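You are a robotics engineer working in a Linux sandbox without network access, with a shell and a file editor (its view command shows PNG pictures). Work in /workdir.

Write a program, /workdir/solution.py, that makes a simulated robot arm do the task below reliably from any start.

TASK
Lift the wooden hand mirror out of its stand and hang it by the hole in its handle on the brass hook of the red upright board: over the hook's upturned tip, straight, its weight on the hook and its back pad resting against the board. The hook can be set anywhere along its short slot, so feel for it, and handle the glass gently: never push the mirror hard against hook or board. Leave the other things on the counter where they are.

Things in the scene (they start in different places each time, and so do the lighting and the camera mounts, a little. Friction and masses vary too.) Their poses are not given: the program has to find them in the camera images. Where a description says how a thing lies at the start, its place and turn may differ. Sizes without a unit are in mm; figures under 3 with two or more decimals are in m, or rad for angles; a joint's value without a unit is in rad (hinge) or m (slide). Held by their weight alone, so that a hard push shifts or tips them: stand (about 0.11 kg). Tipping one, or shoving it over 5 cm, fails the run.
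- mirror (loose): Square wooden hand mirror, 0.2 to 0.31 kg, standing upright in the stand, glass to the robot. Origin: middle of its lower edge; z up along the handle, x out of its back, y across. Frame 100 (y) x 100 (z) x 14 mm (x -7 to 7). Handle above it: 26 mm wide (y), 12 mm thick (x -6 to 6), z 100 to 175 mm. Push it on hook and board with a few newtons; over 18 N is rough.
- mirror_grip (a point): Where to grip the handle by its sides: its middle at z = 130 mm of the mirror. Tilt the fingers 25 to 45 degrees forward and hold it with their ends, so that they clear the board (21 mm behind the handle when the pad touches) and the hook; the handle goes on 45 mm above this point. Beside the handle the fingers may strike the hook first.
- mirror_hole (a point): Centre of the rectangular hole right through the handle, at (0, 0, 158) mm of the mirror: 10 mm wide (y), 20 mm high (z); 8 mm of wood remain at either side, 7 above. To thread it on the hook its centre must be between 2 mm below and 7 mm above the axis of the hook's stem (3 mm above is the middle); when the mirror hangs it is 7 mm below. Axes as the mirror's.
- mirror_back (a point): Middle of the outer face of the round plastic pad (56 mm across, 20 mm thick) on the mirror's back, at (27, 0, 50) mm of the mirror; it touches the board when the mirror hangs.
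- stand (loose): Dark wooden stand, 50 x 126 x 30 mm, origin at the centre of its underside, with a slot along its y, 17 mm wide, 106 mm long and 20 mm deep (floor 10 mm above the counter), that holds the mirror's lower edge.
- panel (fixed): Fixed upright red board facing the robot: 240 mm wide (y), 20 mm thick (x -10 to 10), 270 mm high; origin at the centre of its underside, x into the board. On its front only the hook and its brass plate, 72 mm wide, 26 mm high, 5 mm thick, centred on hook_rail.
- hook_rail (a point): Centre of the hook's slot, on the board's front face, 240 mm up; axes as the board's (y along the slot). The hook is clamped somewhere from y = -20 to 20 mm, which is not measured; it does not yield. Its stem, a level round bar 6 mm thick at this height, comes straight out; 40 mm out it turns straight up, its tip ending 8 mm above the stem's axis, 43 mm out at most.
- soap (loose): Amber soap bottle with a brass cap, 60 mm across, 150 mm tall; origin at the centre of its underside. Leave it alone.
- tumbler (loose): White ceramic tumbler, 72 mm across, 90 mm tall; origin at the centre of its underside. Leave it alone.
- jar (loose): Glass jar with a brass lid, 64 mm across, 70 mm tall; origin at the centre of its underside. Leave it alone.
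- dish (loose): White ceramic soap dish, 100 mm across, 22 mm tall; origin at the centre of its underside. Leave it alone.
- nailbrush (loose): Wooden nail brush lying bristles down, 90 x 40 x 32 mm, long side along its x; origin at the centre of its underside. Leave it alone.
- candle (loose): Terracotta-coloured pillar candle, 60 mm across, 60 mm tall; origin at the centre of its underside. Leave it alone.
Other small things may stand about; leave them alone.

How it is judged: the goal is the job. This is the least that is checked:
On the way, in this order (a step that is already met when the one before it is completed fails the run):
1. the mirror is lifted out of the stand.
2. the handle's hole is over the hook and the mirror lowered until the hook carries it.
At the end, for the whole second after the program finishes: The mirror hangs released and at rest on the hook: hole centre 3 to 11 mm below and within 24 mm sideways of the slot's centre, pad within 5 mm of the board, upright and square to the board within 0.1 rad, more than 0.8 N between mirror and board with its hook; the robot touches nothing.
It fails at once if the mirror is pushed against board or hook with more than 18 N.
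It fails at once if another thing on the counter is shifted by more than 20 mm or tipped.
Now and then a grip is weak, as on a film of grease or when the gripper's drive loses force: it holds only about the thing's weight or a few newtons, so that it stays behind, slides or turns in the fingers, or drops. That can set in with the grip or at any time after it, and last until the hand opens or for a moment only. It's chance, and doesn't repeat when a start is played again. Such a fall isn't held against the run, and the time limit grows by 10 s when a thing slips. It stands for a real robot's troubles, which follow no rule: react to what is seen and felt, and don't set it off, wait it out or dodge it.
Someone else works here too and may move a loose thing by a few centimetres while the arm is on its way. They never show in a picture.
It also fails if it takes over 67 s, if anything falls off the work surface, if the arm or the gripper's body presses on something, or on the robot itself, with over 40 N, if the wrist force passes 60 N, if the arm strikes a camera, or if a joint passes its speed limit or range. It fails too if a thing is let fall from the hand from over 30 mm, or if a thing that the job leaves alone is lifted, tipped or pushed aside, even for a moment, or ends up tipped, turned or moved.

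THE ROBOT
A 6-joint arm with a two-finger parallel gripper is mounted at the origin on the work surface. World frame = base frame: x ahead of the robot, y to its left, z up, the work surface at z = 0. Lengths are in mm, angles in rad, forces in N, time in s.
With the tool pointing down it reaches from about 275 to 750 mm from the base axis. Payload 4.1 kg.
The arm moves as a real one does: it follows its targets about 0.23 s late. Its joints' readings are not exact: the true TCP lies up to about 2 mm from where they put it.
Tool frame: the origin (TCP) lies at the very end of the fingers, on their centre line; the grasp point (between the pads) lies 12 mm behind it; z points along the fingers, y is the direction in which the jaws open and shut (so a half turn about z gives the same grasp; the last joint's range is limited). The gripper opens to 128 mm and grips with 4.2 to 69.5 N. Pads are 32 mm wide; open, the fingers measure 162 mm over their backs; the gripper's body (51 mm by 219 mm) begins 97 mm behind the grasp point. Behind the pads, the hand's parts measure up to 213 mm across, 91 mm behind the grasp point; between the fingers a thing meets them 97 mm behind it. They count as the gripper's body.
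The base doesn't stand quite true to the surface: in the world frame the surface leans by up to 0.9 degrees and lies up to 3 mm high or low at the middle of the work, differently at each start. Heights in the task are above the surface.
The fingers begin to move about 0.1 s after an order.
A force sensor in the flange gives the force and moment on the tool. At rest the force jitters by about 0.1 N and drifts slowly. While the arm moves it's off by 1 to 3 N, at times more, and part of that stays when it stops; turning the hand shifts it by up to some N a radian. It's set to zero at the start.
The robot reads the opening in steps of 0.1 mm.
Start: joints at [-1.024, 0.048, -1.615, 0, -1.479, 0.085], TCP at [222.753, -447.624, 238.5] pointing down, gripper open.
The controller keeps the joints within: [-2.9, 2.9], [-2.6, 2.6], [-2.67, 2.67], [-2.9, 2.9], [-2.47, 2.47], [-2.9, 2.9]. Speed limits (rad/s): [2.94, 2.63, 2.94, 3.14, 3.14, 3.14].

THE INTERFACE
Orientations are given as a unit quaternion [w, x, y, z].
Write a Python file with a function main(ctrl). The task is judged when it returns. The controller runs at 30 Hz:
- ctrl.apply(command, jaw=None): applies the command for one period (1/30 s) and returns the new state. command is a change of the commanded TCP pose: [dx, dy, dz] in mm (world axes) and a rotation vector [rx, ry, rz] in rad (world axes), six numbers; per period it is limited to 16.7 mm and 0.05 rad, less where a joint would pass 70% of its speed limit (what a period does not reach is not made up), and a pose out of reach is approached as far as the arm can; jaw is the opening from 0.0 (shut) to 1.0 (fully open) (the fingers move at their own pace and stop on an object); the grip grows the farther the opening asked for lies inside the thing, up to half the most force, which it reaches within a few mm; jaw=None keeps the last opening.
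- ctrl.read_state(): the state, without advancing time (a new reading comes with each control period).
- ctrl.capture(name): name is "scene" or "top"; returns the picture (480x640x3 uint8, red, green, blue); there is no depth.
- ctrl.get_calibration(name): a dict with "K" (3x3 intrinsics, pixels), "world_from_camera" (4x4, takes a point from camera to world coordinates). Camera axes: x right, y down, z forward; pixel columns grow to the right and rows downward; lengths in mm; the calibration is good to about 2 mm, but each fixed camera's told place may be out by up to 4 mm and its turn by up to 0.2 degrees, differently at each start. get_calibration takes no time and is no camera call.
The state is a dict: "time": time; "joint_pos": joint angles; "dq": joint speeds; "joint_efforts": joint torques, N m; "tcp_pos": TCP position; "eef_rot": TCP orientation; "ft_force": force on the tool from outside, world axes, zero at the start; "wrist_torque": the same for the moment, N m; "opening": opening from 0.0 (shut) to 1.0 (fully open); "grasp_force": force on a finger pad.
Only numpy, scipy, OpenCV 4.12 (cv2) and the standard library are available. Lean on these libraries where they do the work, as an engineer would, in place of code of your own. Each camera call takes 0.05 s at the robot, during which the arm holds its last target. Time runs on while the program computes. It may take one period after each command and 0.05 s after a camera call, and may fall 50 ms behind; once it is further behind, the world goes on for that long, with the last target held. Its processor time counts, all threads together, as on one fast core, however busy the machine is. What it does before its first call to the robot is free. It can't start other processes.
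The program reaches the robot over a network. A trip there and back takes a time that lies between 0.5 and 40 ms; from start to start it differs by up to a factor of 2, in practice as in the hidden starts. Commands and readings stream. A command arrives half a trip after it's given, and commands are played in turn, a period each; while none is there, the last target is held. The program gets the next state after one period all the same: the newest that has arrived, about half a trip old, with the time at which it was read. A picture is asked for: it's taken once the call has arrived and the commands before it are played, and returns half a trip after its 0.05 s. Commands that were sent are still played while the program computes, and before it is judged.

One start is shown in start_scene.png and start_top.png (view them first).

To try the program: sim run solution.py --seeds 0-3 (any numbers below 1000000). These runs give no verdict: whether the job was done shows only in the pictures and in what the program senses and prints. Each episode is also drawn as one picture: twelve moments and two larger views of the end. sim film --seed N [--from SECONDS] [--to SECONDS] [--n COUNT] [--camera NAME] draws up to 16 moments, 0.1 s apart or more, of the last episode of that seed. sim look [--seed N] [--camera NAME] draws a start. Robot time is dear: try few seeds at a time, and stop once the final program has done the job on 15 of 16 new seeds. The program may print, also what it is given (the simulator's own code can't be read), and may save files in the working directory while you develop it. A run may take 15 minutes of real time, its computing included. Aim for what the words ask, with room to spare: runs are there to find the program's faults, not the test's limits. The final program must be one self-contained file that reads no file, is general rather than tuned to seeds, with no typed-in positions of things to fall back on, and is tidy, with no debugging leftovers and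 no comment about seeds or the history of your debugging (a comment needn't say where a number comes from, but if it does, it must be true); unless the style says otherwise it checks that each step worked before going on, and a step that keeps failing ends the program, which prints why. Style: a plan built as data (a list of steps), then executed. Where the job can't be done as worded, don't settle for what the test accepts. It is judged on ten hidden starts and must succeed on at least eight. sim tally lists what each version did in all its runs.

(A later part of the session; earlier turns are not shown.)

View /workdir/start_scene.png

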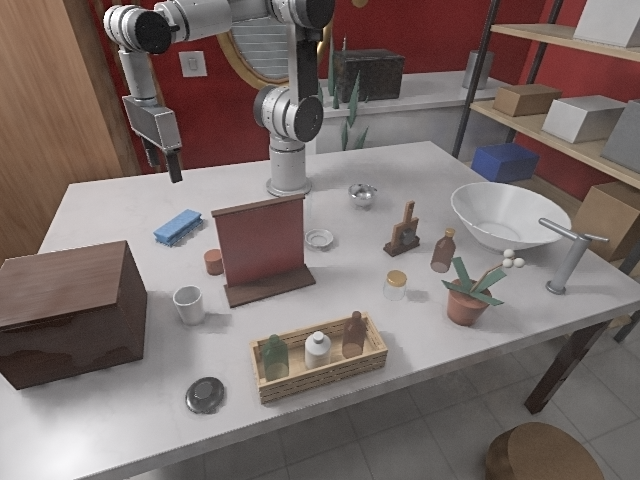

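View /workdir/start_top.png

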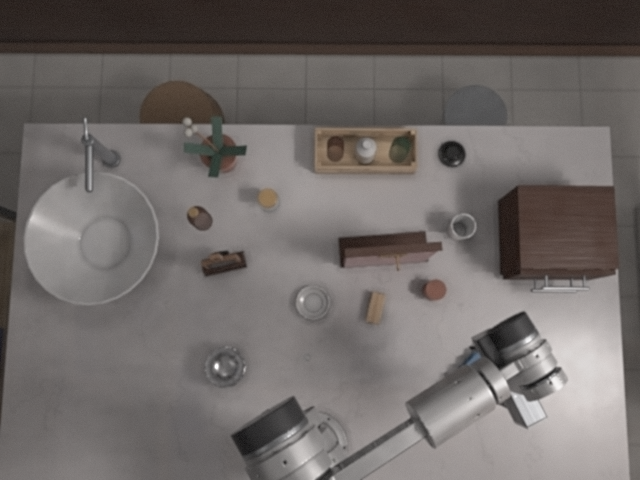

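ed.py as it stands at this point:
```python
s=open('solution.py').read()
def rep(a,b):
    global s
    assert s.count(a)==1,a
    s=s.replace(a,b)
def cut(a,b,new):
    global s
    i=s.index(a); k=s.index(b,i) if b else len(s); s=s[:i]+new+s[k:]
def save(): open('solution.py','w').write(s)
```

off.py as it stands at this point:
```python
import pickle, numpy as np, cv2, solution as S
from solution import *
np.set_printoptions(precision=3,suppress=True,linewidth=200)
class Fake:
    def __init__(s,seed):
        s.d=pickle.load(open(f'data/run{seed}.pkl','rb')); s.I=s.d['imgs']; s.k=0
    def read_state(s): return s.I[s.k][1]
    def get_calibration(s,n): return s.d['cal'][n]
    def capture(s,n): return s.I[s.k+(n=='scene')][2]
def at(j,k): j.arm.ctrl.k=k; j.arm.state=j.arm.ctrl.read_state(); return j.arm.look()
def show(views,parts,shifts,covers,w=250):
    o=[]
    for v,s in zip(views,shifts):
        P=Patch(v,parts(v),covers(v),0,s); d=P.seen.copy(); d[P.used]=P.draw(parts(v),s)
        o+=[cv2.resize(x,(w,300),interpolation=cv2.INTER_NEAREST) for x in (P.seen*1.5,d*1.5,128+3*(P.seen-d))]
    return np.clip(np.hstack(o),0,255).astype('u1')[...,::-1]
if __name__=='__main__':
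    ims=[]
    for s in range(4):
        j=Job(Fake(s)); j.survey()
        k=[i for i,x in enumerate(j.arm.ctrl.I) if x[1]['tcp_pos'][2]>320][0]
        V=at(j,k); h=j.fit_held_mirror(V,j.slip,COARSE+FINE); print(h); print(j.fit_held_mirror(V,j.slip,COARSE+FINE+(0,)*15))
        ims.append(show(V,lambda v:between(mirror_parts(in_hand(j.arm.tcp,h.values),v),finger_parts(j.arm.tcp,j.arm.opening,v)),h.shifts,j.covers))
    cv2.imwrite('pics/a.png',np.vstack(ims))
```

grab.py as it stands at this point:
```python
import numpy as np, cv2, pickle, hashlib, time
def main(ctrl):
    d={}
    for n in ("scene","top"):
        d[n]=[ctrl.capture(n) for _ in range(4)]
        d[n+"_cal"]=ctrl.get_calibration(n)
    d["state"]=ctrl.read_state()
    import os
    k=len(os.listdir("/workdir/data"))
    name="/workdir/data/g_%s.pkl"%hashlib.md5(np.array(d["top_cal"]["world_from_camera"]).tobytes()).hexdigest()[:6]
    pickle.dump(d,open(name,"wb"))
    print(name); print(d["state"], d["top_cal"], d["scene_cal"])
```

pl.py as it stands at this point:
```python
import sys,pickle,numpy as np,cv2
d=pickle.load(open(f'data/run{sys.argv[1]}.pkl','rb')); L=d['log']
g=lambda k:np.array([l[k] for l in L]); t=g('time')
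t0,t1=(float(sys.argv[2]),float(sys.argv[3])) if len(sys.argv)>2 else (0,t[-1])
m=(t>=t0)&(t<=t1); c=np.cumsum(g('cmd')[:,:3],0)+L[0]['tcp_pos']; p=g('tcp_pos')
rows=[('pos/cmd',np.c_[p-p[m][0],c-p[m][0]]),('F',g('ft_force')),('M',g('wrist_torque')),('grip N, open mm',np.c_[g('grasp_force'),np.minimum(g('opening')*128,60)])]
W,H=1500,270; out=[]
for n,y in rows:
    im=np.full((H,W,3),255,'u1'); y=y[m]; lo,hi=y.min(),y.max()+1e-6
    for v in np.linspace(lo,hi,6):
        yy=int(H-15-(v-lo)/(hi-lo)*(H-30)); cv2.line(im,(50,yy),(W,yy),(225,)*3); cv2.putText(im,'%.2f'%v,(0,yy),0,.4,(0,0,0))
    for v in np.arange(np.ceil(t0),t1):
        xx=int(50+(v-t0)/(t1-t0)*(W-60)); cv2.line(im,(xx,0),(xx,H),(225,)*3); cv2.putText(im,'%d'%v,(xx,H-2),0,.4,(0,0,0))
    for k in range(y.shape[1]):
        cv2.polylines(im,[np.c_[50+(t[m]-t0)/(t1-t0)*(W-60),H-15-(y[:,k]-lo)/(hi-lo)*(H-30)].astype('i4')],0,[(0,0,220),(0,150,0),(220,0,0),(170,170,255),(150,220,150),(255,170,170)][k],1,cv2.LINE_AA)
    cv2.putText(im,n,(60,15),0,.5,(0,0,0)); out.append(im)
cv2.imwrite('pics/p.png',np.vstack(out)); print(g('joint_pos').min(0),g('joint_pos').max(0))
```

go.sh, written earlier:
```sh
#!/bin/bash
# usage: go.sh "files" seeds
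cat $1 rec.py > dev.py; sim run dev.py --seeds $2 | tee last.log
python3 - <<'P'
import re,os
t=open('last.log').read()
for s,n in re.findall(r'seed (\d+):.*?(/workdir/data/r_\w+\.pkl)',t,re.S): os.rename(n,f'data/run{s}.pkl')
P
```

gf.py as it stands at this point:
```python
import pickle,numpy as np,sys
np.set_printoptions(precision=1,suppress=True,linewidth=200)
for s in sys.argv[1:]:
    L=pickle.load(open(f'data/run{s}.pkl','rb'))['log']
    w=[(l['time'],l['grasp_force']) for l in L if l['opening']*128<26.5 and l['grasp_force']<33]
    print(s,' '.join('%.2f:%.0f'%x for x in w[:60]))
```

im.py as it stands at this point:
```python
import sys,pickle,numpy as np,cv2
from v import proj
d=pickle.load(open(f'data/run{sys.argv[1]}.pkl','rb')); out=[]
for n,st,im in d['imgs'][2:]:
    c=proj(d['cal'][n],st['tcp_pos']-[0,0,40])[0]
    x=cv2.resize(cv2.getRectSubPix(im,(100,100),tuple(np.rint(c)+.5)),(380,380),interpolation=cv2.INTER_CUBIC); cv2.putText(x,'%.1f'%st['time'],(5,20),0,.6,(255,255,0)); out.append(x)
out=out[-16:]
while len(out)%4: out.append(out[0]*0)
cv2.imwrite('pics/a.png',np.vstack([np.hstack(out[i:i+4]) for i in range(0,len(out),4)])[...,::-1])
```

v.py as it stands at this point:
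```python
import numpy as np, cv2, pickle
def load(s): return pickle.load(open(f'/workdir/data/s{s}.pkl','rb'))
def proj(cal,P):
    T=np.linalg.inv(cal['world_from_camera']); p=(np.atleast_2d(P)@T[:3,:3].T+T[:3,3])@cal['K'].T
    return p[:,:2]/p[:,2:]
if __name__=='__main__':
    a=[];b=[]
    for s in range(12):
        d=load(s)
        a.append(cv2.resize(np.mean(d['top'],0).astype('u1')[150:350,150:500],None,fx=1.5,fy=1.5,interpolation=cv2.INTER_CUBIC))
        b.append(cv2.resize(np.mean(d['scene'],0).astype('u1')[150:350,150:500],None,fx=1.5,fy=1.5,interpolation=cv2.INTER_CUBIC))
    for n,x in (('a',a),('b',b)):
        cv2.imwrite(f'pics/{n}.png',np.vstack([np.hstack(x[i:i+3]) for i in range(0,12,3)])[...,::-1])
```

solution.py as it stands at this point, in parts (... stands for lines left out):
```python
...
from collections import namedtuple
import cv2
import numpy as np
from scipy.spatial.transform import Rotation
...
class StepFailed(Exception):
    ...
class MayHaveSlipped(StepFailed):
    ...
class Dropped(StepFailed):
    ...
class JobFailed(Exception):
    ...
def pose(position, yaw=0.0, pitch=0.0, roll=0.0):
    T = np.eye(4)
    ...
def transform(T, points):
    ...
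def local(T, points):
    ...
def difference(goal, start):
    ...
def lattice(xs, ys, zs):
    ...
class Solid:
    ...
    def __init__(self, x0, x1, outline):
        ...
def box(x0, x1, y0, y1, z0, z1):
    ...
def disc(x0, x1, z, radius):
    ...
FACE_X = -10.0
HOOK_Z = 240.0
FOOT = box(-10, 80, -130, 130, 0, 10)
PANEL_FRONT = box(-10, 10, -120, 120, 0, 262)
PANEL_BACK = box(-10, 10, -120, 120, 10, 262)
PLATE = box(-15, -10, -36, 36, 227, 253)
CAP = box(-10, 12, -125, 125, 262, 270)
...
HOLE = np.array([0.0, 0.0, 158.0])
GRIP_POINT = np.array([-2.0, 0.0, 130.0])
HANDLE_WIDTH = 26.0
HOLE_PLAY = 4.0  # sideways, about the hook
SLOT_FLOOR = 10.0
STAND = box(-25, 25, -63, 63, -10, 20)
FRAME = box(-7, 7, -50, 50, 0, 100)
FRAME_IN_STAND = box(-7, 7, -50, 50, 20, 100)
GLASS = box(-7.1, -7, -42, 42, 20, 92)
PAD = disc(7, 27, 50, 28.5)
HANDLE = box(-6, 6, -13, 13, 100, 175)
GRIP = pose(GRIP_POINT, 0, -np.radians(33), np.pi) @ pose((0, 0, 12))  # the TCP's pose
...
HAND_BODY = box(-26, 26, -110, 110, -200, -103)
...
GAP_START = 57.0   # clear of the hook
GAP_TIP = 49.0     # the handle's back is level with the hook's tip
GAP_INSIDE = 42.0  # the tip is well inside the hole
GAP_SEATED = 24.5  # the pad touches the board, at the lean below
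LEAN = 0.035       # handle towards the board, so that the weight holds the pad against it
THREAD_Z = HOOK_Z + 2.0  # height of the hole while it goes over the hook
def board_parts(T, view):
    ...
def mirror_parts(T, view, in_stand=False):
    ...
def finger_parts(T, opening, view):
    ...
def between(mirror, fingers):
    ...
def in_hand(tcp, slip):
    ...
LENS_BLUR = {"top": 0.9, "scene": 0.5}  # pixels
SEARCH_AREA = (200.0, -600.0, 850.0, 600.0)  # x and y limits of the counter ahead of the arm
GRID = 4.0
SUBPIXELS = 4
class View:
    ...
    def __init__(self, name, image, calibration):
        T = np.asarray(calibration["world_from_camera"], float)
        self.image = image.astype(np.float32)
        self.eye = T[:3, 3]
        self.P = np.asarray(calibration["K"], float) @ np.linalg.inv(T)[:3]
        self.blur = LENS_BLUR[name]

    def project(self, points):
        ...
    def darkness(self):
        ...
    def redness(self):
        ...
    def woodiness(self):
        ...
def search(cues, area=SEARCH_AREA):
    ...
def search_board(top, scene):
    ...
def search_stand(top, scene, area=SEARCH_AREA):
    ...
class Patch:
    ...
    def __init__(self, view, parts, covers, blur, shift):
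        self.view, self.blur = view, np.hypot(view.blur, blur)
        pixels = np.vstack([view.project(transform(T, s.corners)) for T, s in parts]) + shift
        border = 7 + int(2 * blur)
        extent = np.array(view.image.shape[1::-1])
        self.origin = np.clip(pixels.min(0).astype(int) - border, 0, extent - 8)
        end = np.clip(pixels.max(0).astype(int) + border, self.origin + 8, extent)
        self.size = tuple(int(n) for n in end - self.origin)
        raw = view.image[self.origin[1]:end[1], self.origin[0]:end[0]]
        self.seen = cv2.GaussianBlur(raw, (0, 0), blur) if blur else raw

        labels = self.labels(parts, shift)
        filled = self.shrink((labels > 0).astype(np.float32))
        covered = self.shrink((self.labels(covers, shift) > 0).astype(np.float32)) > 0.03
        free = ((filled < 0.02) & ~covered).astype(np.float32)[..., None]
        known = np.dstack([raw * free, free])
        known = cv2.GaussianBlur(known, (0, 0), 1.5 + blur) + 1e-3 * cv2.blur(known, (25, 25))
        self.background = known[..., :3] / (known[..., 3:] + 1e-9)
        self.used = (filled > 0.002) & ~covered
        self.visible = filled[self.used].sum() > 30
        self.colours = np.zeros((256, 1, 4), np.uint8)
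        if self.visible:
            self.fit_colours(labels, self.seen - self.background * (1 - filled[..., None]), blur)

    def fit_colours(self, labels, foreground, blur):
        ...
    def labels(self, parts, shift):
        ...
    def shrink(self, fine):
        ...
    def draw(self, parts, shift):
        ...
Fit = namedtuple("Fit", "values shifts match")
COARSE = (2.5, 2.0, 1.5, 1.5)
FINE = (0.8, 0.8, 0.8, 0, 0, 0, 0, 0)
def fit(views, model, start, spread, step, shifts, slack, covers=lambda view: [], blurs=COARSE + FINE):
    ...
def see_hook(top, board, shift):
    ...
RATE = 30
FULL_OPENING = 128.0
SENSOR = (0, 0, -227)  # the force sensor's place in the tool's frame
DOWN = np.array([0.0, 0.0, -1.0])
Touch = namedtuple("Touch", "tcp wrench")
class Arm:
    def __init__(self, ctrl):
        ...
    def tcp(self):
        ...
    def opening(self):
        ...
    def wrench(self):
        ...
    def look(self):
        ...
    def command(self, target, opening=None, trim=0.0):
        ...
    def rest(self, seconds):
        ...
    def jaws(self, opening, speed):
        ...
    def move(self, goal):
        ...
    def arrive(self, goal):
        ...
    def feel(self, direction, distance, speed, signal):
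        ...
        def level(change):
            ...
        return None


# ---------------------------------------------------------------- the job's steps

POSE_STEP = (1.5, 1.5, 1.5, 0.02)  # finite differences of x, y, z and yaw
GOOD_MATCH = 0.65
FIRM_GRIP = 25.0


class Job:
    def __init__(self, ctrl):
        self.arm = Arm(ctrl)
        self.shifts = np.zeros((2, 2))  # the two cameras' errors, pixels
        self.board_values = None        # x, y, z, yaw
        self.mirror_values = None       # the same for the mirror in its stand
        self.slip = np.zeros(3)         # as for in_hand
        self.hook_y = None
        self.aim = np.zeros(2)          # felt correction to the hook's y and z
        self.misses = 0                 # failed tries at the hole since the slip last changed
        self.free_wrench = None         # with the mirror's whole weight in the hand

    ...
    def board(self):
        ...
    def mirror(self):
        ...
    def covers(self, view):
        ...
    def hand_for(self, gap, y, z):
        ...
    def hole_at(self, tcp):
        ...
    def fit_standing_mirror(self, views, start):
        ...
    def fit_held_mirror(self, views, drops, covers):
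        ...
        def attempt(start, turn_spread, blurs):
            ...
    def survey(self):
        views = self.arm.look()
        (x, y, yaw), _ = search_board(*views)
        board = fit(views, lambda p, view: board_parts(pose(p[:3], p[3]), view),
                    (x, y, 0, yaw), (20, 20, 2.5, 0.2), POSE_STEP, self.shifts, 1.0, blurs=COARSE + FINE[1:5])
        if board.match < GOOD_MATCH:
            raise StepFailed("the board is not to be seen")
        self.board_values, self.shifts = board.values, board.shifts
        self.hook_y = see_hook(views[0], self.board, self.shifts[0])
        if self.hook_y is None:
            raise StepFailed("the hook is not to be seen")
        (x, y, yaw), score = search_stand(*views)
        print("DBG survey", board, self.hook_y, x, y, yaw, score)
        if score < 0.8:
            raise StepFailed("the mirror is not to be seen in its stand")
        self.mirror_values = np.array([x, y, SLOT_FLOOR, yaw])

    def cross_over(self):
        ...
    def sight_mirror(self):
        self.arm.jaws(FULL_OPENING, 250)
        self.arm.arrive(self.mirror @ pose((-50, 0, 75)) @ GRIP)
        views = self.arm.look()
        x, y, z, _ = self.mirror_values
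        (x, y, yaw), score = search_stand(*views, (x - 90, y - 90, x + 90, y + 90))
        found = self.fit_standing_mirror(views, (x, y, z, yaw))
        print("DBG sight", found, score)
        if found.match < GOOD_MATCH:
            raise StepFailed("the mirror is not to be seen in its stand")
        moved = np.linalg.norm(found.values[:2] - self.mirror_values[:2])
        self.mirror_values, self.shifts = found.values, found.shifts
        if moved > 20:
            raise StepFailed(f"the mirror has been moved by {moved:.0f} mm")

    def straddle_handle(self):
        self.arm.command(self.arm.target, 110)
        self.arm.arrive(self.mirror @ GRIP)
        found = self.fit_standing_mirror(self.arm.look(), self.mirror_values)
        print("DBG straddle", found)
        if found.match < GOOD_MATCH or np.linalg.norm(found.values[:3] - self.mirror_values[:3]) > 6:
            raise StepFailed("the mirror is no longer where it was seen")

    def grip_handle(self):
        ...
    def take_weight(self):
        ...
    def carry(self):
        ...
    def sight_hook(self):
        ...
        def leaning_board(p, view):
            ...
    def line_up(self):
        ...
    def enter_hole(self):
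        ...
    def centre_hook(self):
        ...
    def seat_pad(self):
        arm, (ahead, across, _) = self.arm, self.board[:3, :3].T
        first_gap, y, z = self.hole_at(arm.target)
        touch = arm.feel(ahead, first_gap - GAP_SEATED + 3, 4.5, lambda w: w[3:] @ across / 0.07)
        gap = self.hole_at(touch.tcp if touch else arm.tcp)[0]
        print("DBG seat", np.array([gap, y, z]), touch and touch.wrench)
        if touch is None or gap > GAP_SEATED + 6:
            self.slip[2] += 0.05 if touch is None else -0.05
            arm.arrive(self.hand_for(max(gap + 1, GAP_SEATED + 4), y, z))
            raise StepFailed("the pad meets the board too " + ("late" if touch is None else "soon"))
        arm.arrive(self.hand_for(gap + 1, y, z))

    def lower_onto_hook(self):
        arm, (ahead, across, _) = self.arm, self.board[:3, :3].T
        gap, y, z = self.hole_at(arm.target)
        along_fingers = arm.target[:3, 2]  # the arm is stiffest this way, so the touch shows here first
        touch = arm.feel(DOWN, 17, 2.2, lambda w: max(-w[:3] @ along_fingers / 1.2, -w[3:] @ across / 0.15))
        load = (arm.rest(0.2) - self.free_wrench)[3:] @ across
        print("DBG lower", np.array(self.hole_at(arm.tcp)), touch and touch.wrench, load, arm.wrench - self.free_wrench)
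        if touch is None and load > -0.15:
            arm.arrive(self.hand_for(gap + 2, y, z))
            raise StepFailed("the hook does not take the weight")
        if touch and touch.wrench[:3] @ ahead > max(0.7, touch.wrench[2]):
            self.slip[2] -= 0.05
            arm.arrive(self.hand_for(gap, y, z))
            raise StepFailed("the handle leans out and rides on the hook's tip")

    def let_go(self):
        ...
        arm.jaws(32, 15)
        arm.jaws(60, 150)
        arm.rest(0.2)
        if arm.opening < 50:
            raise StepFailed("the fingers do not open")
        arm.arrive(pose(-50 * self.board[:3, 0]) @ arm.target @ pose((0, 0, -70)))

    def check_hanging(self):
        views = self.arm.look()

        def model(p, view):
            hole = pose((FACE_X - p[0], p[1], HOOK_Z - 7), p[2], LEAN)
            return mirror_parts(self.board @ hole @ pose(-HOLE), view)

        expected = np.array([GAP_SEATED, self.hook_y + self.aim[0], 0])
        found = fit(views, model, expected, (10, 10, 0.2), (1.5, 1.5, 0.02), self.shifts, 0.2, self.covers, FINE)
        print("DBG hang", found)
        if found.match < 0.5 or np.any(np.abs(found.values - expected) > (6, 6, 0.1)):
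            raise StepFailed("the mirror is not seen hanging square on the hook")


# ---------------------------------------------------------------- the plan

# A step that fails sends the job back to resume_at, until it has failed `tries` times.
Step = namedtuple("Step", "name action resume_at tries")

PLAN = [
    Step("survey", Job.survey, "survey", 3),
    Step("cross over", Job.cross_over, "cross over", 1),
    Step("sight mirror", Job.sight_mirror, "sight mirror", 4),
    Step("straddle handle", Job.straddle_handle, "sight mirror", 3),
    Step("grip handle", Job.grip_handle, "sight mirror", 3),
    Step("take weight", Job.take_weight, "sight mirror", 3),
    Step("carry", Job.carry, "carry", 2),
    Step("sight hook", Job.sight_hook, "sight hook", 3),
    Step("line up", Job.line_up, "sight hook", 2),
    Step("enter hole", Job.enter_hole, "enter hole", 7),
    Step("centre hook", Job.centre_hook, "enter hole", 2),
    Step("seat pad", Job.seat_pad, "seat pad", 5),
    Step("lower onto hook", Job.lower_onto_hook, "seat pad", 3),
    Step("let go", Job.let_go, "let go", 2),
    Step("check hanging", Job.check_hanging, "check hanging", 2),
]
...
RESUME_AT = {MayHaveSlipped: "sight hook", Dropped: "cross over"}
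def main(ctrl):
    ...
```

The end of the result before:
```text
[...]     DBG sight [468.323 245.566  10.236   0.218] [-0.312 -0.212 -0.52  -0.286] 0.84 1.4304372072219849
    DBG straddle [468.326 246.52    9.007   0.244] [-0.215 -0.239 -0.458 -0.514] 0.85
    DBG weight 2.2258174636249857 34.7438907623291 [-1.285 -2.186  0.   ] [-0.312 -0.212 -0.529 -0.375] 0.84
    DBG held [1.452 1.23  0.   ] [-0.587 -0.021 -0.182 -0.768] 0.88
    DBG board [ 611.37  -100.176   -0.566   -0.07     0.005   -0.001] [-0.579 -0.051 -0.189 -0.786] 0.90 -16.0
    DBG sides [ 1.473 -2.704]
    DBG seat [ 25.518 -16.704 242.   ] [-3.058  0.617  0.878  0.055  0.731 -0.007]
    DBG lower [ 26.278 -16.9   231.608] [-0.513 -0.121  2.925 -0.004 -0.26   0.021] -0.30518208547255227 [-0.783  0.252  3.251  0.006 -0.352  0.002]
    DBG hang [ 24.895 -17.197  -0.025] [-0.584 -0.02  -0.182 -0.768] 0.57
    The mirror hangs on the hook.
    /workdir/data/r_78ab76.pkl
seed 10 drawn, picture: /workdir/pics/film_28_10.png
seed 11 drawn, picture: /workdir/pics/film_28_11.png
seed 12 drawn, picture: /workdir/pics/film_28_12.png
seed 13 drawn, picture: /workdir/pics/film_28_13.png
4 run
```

```bash
cd /workdir; cat > fin.py <<'E'
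import sys,pickle,numpy as np,cv2
from v import proj
out=[]
for s in sys.argv[1:]:
    d=pickle.load(open(f'data/run{s}.pkl','rb'))
    for n,st,im in d['imgs'][-2:]:
        c=proj(d['cal'][n],st['tcp_pos']+[100,0,-40])[0]
        x=cv2.resize(cv2.getRectSubPix(im,(90,60),tuple(np.rint(c)+.5)),(360,240),interpolation=cv2.INTER_CUBIC); x=cv2.convertScaleAbs(x,alpha=1.4); cv2.putText(x,s,(5,20),0,.6,(255,255,0)); out.append(x)
while len(out)%4: out.append(out[0]*0)
cv2.imwrite('pics/a.png',np.vstack([np.hstack(out[i:i+4]) for i in range(0,len(out),4)])[...,::-1])
E
python3 fin.py 1 2 3 4 8 9 10 11 12 13
```

View /workdir/pics/a.png

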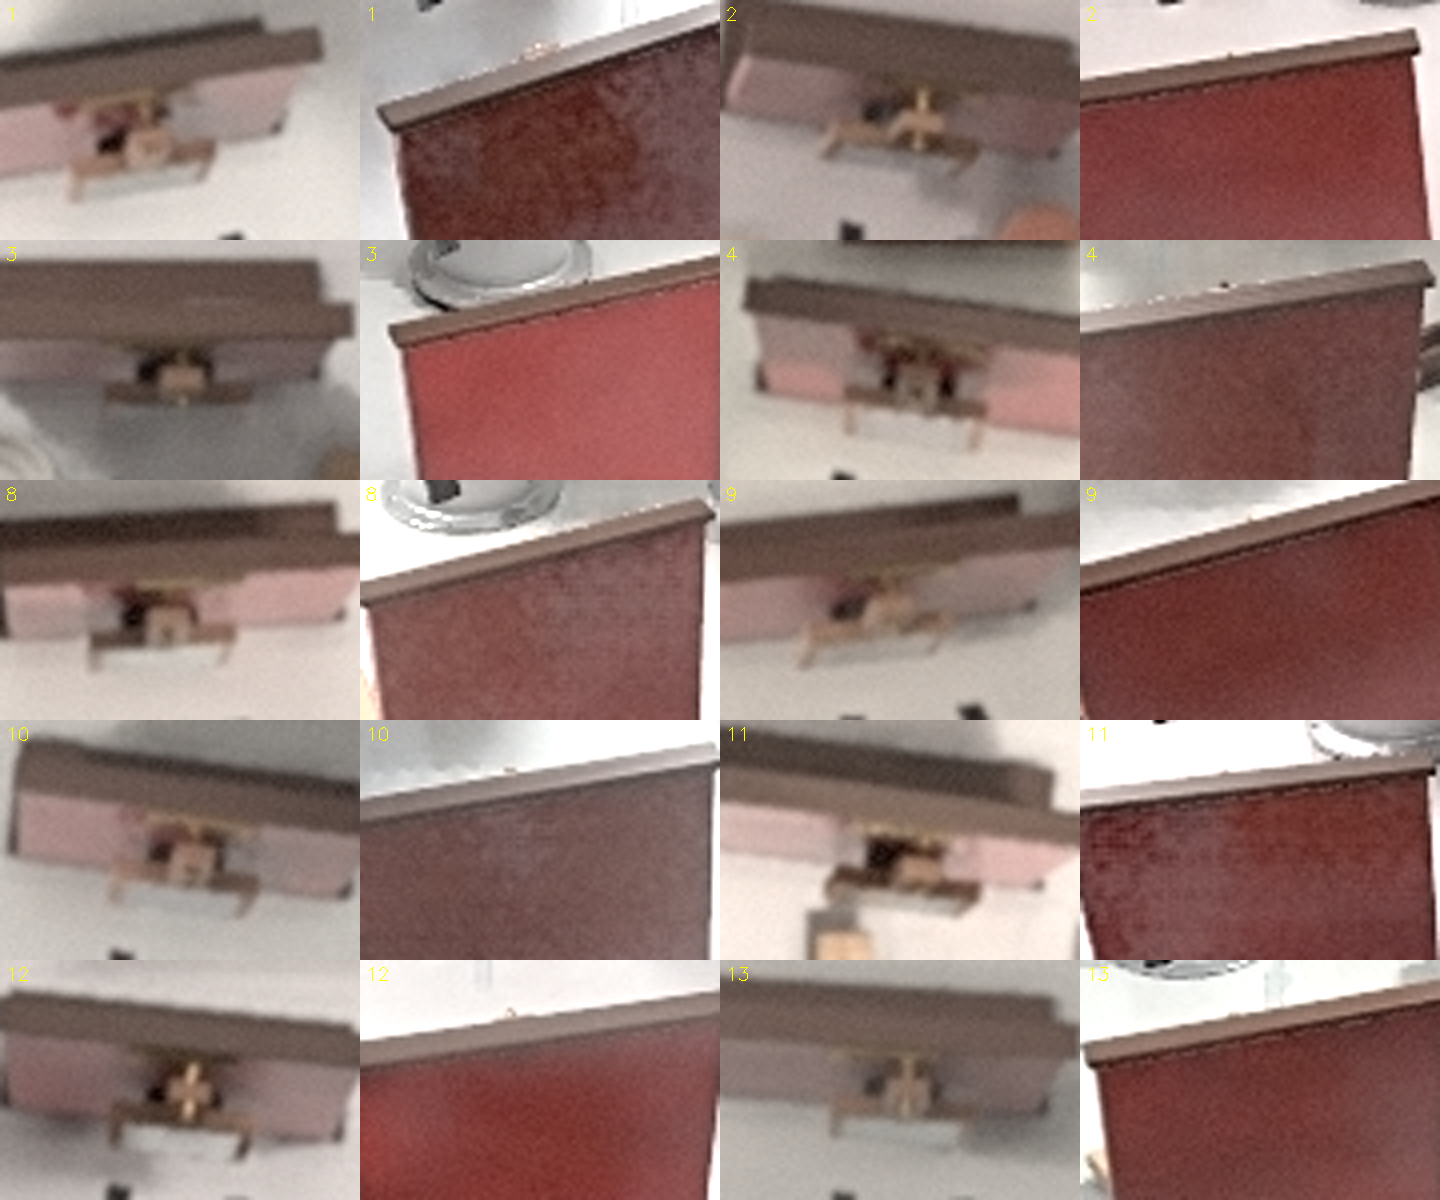

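```bash
cd /workdir; python3 - <<'E'
from ed import *
rep('''        self.blur = LENS_BLUR[name]
''','''        self.blur = LENS_BLUR[name]
        self.backdrop = None  # the same picture without the thing sought, if there is one
''')
rep('''        raw = view.image[self.origin[1]:end[1], self.origin[0]:end[0]]
''','''        window = np.s_[self.origin[1]:end[1], self.origin[0]:end[0]]
        raw = view.image[window]
''')
cut("        free = ((filled","        self.used =",'''        if view.backdrop is None:  # continue the surroundings behind the solids
            free = ((filled < 0.02) & ~covered).astype(np.float32)[..., None]
            known = np.dstack([raw * free, free])
            known = cv2.GaussianBlur(known, (0, 0), 1.5 + blur) + 1e-3 * cv2.blur(known, (25, 25))
            self.background = known[..., :3] / (known[..., 3:] + 1e-9)
        else:
            self.background = view.backdrop[window]
''')
rep('''        self.board_values, self.shifts = board.values, board.shifts
''','''        self.board_values, self.shifts, self.bare_board = board.values, board.shifts, views[0].image
''')
rep('''        self.hook_y = None
''','''        self.mirror_match = None        # how well the standing mirror matched when it was sighted
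        self.bare_board = None          # the top picture with nothing on the hook
        self.hook_y = None
''')
rep("        self.mirror_values, self.shifts = found.values, found.shifts\n","        self.mirror_values, self.shifts, self.mirror_match = found\n")
rep("        if found.match < GOOD_MATCH or np.linalg.norm(found.values[:3] - self.mirror_values[:3]) > 6:","        moved = np.linalg.norm(found.values[:3] - self.mirror_values[:3])\n        if moved > 6 or found.match < self.mirror_match - 0.1:")
rep("first_gap - GAP_SEATED + 3,","first_gap - GAP_SEATED + 2.5,")
rep("gap > GAP_SEATED + 6:","gap > GAP_SEATED + 3.7:")
rep("self.slip[2] += 0.05 if touch is None else -0.05","self.slip[2] += PITCH_STEP if touch is None else -PITCH_STEP")
rep("self.slip[2] -= 0.05","self.slip[2] -= PITCH_STEP")
rep("max(gap + 1, GAP_SEATED + 4)","max(gap + 1, GAP_SEATED + 5)")
rep("FIRM_GRIP = 25.0\n","FIRM_GRIP = 25.0\nPITCH_STEP = 0.04  # correction when the mirror is felt to have turned in the fingers\n")
cut("    def check_hanging","# ---------------------------------------------------------------- the plan",'''    def check_hanging(self):
        top, _ = self.arm.look()
        top.backdrop = self.bare_board

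        def model(p, view):
            hole = pose((FACE_X - p[0], p[1], HOOK_Z - 7), p[2], LEAN)
            return mirror_parts(self.board @ hole @ pose(-HOLE), view)

        expected = np.array([GAP_SEATED, self.hook_y + self.aim[0], 0])
        found = fit([top], model, expected, (10, 10, 0.2), (1.5, 1.5, 0.02), self.shifts[:1], 0.2, self.covers, FINE)
        print("DBG hang", found)
        if found.match < 0.4 or np.any(np.abs(found.values - expected) > (5, 6, 0.1)):
            raise StepFailed("the mirror is not seen hanging square on the hook")


''')
save()
E
cat > t8.py <<'E'
from off import *
S.Fit.__repr__ = lambda f: f'{f.values} {f.match:.2f}'
S.print=lambda *a:print(*a[1:],end=' | ') if 'hang' in a[0] else None
for s in range(1,14):
    j=Job(Fake(s)); j.survey(); I=j.arm.ctrl.I
    k=[i for i,x in enumerate(I) if x[1]['tcp_pos'][2]>320][0]
    at(j,k); j.arm.arrive=j.arm.move=lambda g:None; j.sight_hook()
    for kk in (len(I)-2,k,4):
        at(j,kk)
        try: j.check_hanging(); print('ok',end=' ')
        except StepFailed: print('NO',end=' ')
    print(s)
E
python3 t8.py
cat > f1.py <<'E'
# slide in the fingers after sighting
_lu=Job.line_up; _n=[0]
def lu(j):
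    if not _n[0]:
        for _ in range(3): j.arm.command(j.arm.target,26.1)
        j.arm.command(j.arm.target,0); _n[0]=1
    _lu(j)
PLAN[8]=PLAN[8]._replace(action=lu)
E
cat > f2.py <<'E'
# lasting light grip and a wrong lateral aim
_lu=Job.line_up
def lu(j):
    o=23.0
    while j.arm.state['grasp_force']>6 and o<25.7:
        o+=.05; j.arm.command(j.arm.target,o)
    _lu(j); print('weak',o,j.arm.state['grasp_force']); j.aim[0]=-4
PLAN[8]=PLAN[8]._replace(action=lu)
E
cat > f3.py <<'E'
# wrong pitch belief and wrong lateral aim
_lu=Job.line_up
def lu(j):
    j.slip[2]+=.07; j.aim[0]=4.5; _lu(j)
PLAN[8]=PLAN[8]._replace(action=lu)
E
./go.sh "solution.py f1.py" 14;./go.sh "solution.py f2.py" 15;./go.sh "solution.py f3.py" 16
```

```text
[25.788 -9.262  0.034] 0.59 | ok [ 24.078 -22.55   -0.026] 0.45 | NO [29.866  9.868  0.154] 0.59 | NO 1
[22.684  2.883 -0.109] 0.41 | NO [27.47   3.295 -0.076] 0.09 | NO [28.396  8.328 -0.084] 0.32 | NO 2
[ 25.288 -15.858   0.008] 0.59 | ok [ 32.91  -19.294   0.105] 0.48 | NO [ 26.659 -15.846   0.014] -0.03 | NO 3
[22.308  3.875 -0.008] 0.52 | ok [26.112  6.772 -0.009] 0.53 | ok [28.492  8.145  0.002] 0.62 | ok 4
[ 21.524 -19.221  -0.019] 0.52 | ok [ 21.11  -17.635  -0.012] 0.29 | NO [ 21.357 -17.98   -0.011] 0.45 | ok 5
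[23.795 19.045 -0.002] 0.56 | ok [31.123 30.852  0.004] 0.62 | NO [26.893 20.551  0.083] 0.62 | ok 6
[24.934 -6.785 -0.018] 0.47 | ok [ 23.84  -11.959  -0.019] 0.14 | NO [ 30.185 -11.632   0.058] -0.42 | NO 7
[24.253 14.238  0.027] 0.46 | ok [28.594 10.126  0.01 ] 0.62 | ok [28.88  10.048  0.001] 0.62 | ok 8
[21.643  7.658  0.022] 0.63 | ok [20.888  8.605 -0.019] 0.27 | NO [21.481  8.107 -0.025] 0.42 | ok 9
[22.649  0.506 -0.02 ] 0.57 | ok [22.909  1.    -0.004] 0.26 | NO [22.626 -5.377  0.005] 0.27 | NO 10
[ 22.414 -17.217   0.033] 0.75 | ok [ 25.989 -11.048  -0.034] -0.89 | NO [ 26.562 -13.416  -0.034] -0.12 | NO 11
[24.354 -6.956  0.055] 0.43 | ok [46.605  1.94  -0.125] 0.38 | NO [ 12.275 -11.711   0.036] -1.30 | NO 12
[ 23.988 -17.924  -0.021] 0.58 | ok [ 25.096 -18.708  -0.039] -0.10 | NO [ 20.327 -16.945  -0.01 ] 0.11 | NO 13
seed 14: ran (46.18 s, 2.6 s of it while the program computed)
  peaks (forces smoothed over 0.04 s; joint_speed as a share of its limit): {'wrist_N': 4.17, 'joint_speed': 0.44}
  printed:
    DBG survey [ 590.913 -258.476    0.095    0.107] [-0.095 -0.805 -0.426  0.229] 0.89 4.75 560.0 188.0 -0.12 1.4062292575836182
    DBG sight [568.51  184.453   8.795   0.   ] [-1.179  2.095 -0.322 -0.85 ] 0.85 1.3933109045028687
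    DBG straddle [568.739 184.741   8.503   0.   ] [-1.031  2.049 -0.242 -1.058] 0.87
    DBG weight 4.608170266904422 34.70356464385986 [ 0.525 -1.155 -0.   ] [-0.805  2.019 -0.444 -1.1  ] 0.88
    DBG held [ 1.253 -0.349  0.   ] [-1.375  1.559  0.327 -1.029] 0.82
    DBG board [ 596.071 -260.966    1.287    0.107   -0.006   -0.004] [-1.368  1.535  0.321 -1.041] 0.89 4.75
    DBG sides [ 2.653 -1.468]
    DBG seat [ 24.932   5.282 242.   ] [-2.135 -0.373  0.342 -0.075  0.643  0.006]
    DBG lower [ 25.764   5.222 230.863] [-0.309  0.79   2.27   0.056 -0.208  0.029] -0.2116885226399696 [-0.012  0.459  2.636  0.081 -0.21   0.015]
    DBG hang [24.871  1.966 -0.007] [-1.376  1.543] 0.46
    The mirror hangs on the hook.
    /workdir/data/r_ae50d6.pkl
seed 14 drawn, picture: /workdir/pics/film_29_14.png
1 run
seed 15: stopped at 67.00 s: out of time (67.0 s, 3.57 s of it while the program computed)
  peaks (forces smoothed over 0.04 s; joint_speed as a share of its limit): {'wrist_N': 3.9, 'joint_speed': 0.51}
  printed:
    DBG survey [630.476   5.73   -3.045  -0.13 ] [-0.149 -0.359 -0.164  0.405] 0.89 1.25 460.0 120.0 0.0 1.3134828805923462
    DBG sight [465.326 117.481   8.173  -0.026] [-1.349  1.849 -0.15  -0.179] 0.82 1.2628965377807617
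    DBG straddle [465.443 117.348   8.122  -0.017] [-1.119  1.82  -0.213 -0.096] 0.82
    'grip handle' failed: poor grip: 25.9 mm, 4.1 N; resuming at 'sight mirror'.
    DBG sight [465.572 117.204   7.421  -0.024] [-1.427  1.934 -0.164 -0.276] 0.81 1.2581573724746704
    DBG straddle [465.135 117.063   8.127  -0.017] [-1.198  1.788 -0.288 -0.175] 0.81
    DBG weight 3.644751267010594 34.68304216861725 [ 1.573 -6.309  0.   ] [-1.462  2.008 -0.265 -0.186] 0.78
    'take weight' failed: the grip does not hold the mirror; resuming at 'sight mirror'.
    DBG sight [465.85  117.088   7.593  -0.03 ] [-1.482  1.946 -0.125 -0.212] 0.81 1.2502995729446411
    DBG straddle [465.545 117.173   8.801  -0.021] [-1.176  1.857 -0.266 -0.051] 0.81
    DBG weight 3.0846244896651713 34.68100190162659 [-1.253  0.98   0.   ] [-1.482  1.946 -0.263 -0.111] 0.79
    DBG held [0.798 1.183 0.   ] [-1.582  1.737 -0.097 -0.351] 0.79
    DBG board [635.398   0.199  -1.093  -0.132  -0.001   0.013] [-1.585  1.704 -0.113 -0.366] 0.89 2.75
    weak 25.70000000000004 6.878820061683655
    DBG blocked [ 49.253  -1.234 241.919] [-2.288  0.916 -0.115  0.037  0.378  0.026] 15.08678040021173
    'enter hole' failed: the hook met the handle beside the hole; resuming at 'enter hole'.
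    DBG blocked [ 47.388   1.859 241.932] [-0.174  2.107  0.13   0.328  0.122  0.234] -4.43865275779082
    'enter hole' failed: the hook met the handle beside the hole; resuming at 'enter hole'.
    DBG blocked [ 49.005  -1.207 241.959] [-2.798  0.726  0.676  0.057  0.402  0.032] 11.067869748098362
    'enter hole' failed: the hook met the handle beside the hole; resuming at 'enter hole'.
    DBG blocked [ 47.124   1.868 241.931] [-0.849  2.293  0.627  0.351  0.121  0.247] -9.130670893491297
    'enter hole' failed: the hook met the handle beside the hole; resuming at 'enter hole'.
    DBG blocked [ 48.748  -1.206 241.95 ] [-2.645  0.552  0.631  0.081  0.413  0.03 ] 4.073105220735565
    'enter hole' failed: the hook met the handle beside the hole; resuming at 'enter hole'.
    DBG blocked [ 46.735   1.896 241.914] [-1.04   2.292 -0.018  0.418  0.106  0.29 ] -18.403089714686143
    'enter hole' failed: the hook met the handle beside the hole; resuming at 'enter hole'.
seed 15 drawn, picture: /workdir/pics/film_30_15.png
1 run
seed 16: ran (51.72 s, 2.17 s of it while the program computed)
  peaks (forces smoothed over 0.04 s; joint_speed as a share of its limit): {'wrist_N': 4.59, 'joint_speed': 0.7}
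  printed:
    DBG survey [538.731 -32.75   -1.194  -0.046] [ 1.986 -0.473  1.031  0.292] 0.89 3.75 372.0 352.0 -0.24 1.5264134407043457
    DBG sight [375.35  354.514   9.7    -0.225] [ 1.608  1.128  0.86  -0.26 ] 0.85 1.5174105167388916
    DBG straddle [374.415 356.043  10.513  -0.227] [2.272 1.002 0.729 0.088] 0.83
    DBG weight 5.259717284167917 34.72262442111969 [-3.532 -2.412  0.   ] [1.608 1.128 0.678 0.256] 0.85
    DBG held [-0.462 -0.121  0.   ] [1.261 2.049 1.113 0.262] 0.84
    DBG board [544.665 -34.131   3.636  -0.046  -0.002  -0.006] [1.28  2.017 1.117 0.238] 0.88 3.0
    DBG blocked [ 45.223   7.414 241.892] [-1.118 -1.838  0.048 -0.322  0.112 -0.302] -19.04968450188327
    'enter hole' failed: the hook met the handle beside the hole; resuming at 'enter hole'.
    DBG sides [ 2.695 -1.503]
    DBG seat [ 30.691   4.997 242.   ] [-1.585 -0.116  0.256  0.013  0.394 -0.001]
    'seat pad' failed: the pad meets the board too soon; resuming at 'seat pad'.
    DBG seat [ 26.773   4.997 242.   ] [-2.032  0.302  0.023  0.043  0.521  0.049]
    DBG lower [ 27.543   4.895 230.099] [-0.776  0.33   2.85   0.009 -0.232  0.012] -0.3062233265380076 [-1.268 -0.04   3.089 -0.006 -0.323  0.001]
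    DBG hang [21.119  4.425  0.049] [1.264 2.009] 0.63
    The mirror hangs on the hook.
    /workdir/data/r_8f1b03.pkl
seed 16 drawn, picture: /workdir/pics/film_31_16.png
1 run
```

```bash
cd /workdir; sed -i 's/range(4)/range(1)/' grab.py; sim run grab.py --seeds 100-135 > g.log; python3 - <<'E'
import re,os
t=open('g.log').read()
for s,n in re.findall(r'seed (\d+):.*?(/workdir/data/g_\w+\.pkl)',t,re.S): os.rename(n,f'data/s{s}.pkl')
E
cat > t9.py <<'E'
from off import *
from v import load
S.Fit.__repr__ = lambda f: f'{f.values} {f.match:.2f}'
class F:
    def __init__(s,k): s.d=load(k)
    def read_state(s): return s.d['state']
    def get_calibration(s,n): return s.d[n+'_cal']
    def capture(s,n): return s.d[n][0]
out=[]
for k in range(100,136):
    j=Job(F(k)); print(k,end=' ')
    try: j.survey()
    except StepFailed as e: print(e)
    v=j.arm.look()[0]; im=v.image.astype('u1').copy()
    if j.mirror_values is not None:
      for T,p in((j.mirror,(0,0,20)),(j.board,(-65,j.hook_y,240))): cv2.circle(im,tuple(v.project(transform(T,p)).round().astype(int).tolist()),2,(0,255,0),-1)
    out.append(im[140:360,170:450])
cv2.imwrite('pics/a.png',np.vstack([np.hstack(out[i:i+6]) for i in range(0,36,6)])[...,::-1])
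E
python3 t9.py; python3 pl.py 15; python3 pl.py 16 8 20
```

View /workdir/pics/a.png

View /workdir/pics/p.png

```text
100 DBG survey [564.518 -77.068  -0.666  -0.142] 0.87 19.25 572.0 208.0 0.18000000000000005 1.1120678186416626
101 DBG survey [ 582.363 -115.355   -0.579    0.029] 0.84 -8.25 452.0 148.0 0.24 1.5107561349868774
102 DBG survey [ 657.94  -185.121   -2.561   -0.054] 0.87 4.5 460.0 216.0 0.18000000000000005 1.4582068920135498
103 DBG survey [ 650.39  -211.983   -1.954    0.108] 0.87 15.5 416.0 304.0 0.18000000000000005 1.287899374961853
104 DBG survey [656.326 -63.089  -3.675  -0.111] 0.86 -7.25 528.0 200.0 0.05999999999999994 1.4268391132354736
105 DBG survey [ 646.47  -105.418    2.488    0.002] 0.89 -3.0 460.0 168.0 -0.05999999999999994 1.324296474456787
106 DBG survey [ 635.207 -204.963    0.732   -0.009] 0.89 18.0 548.0 256.0 -0.05999999999999994 1.5646641254425049
107 DBG survey [ 644.867 -174.797   -3.752    0.069] 0.88 0.25 484.0 160.0 -0.12 1.5542206764221191
108 DBG survey [ 638.658 -227.935    2.238   -0.042] 0.90 -11.75 512.0 116.0 0.0 1.37782883644104
109 DBG survey [ 556.561 -220.751    2.009   -0.054] 0.85 3.0 600.0 88.0 0.12 1.2019541263580322
110 DBG survey [ 568.441 -138.894    1.75    -0.003] 0.85 -14.25 492.0 264.0 -0.18 1.4256752729415894
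111 DBG survey [ 549.83  -118.388   -0.56     0.053] 0.83 10.25 512.0 244.0 -0.18 1.5885454416275024
112 DBG survey [ 666.08  -135.056   -1.067   -0.143] 0.86 -15.75 464.0 296.0 -0.18 1.4589158296585083
113 DBG survey [ 568.504 -186.539   -0.93     0.03 ] 0.89 -3.5 576.0 228.0 -0.36 1.3228974342346191
114 DBG survey [ 623.971 -134.519    1.713    0.059] 0.89 5.75 440.0 204.0 0.36 1.1782286167144775
115 DBG survey [ 550.947 -231.885   -2.151    0.099] 0.90 -18.5 476.0 164.0 -0.18 1.1977086067199707
116 DBG survey [ 500.508 -116.077   -0.087    0.133] 0.88 0.25 628.0 172.0 -0.05999999999999994 1.317549228668213
117 DBG survey [ 618.155 -142.774   -0.755   -0.041] 0.90 -3.5 584.0 276.0 -0.24 1.4433246850967407
118 DBG survey [ 576.351 -199.298   -2.606   -0.087] 0.89 0.75 460.0 104.0 0.05999999999999994 1.4723002910614014
119 DBG survey [ 668.584 -208.387   -1.66    -0.1  ] 0.85 9.25 404.0 280.0 0.0 1.5916857719421387
120 DBG survey [ 682.632 -209.71    -2.49     0.05 ] 0.85 3.0 604.0 300.0 0.18000000000000005 1.2857552766799927
121 DBG survey [ 596.752 -230.82    -1.888    0.026] 0.91 2.5 600.0 116.0 -0.12 1.2622572183609009
122 DBG survey [674.121 -84.55    0.405  -0.084] 0.82 14.75 436.0 312.0 0.12 1.281014084815979
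123 DBG survey [ 539.122 -191.99     0.085   -0.088] 0.90 -14.25 468.0 212.0 0.12 1.401807427406311
124 DBG survey [ 668.675 -139.274    0.252    0.077] 0.86 3.25 600.0 112.0 0.0 1.504049301147461
125 DBG survey [552.241 -73.069  -0.888  -0.093] 0.90 -15.0 496.0 136.0 -0.12 1.4222286939620972
126 DBG survey [580.183 -67.237   0.111   0.143] 0.90 -14.75 556.0 272.0 -0.12 1.3640228509902954
127 DBG survey [ 665.836 -163.866   -0.448    0.119] 0.88 -7.5 500.0 284.0 -0.12 1.4327884912490845
128 DBG survey [566.821 -59.609  -2.929  -0.027] 0.87 -18.75 568.0 312.0 0.0 1.480448603630066
129 DBG survey [ 546.276 -109.514   -0.372    0.121] 0.86 9.75 552.0 184.0 0.18000000000000005 1.4644485712051392
130 DBG survey [ 657.292 -261.222    0.15    -0.026] 0.90 10.25 600.0 84.0 0.12 1.3737975358963013
131 DBG survey [ 657.626 -242.259   -4.055   -0.105] 0.87 -17.5 500.0 180.0 0.05999999999999994 1.5370821952819824
132 DBG survey [515.454 -87.472   1.07    0.113] 0.87 14.75 596.0 312.0 0.18000000000000005 1.361311435699463
133 DBG survey [ 589.666 -181.77    -0.915    0.021] 0.89 6.0 484.0 352.0 -0.05999999999999994 1.2453322410583496
134 DBG survey [ 661.041 -158.311   -3.775    0.093] 0.89 -12.25 432.0 148.0 -0.18 1.5568201541900635
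135 DBG survey [ 558.312 -263.135    0.638    0.145] 0.89 -8.0 544.0 232.0 0.18000000000000005 1.1365691423416138
[-1.02410709 -0.9184364  -2.40744275 -0.66678425 -1.66805784  0.08489648] [ 1.36981044  0.0485847  -1.46261182  0.02078311 -0.76660012  1.81037779]
Traceback (most recent call last):
  File "/workdir/pl.py", line 2, in <module>
    d=pickle.load(open(f'data/run{sys.argv[1]}.pkl','rb')); L=d['log']
                  ~~~~^^^^^^^^^^^^^^^^^^^^^^^^^^^^^^^^^^^
FileNotFoundError: [Errno 2] No such file or directory: 'data/run15.pkl'
```

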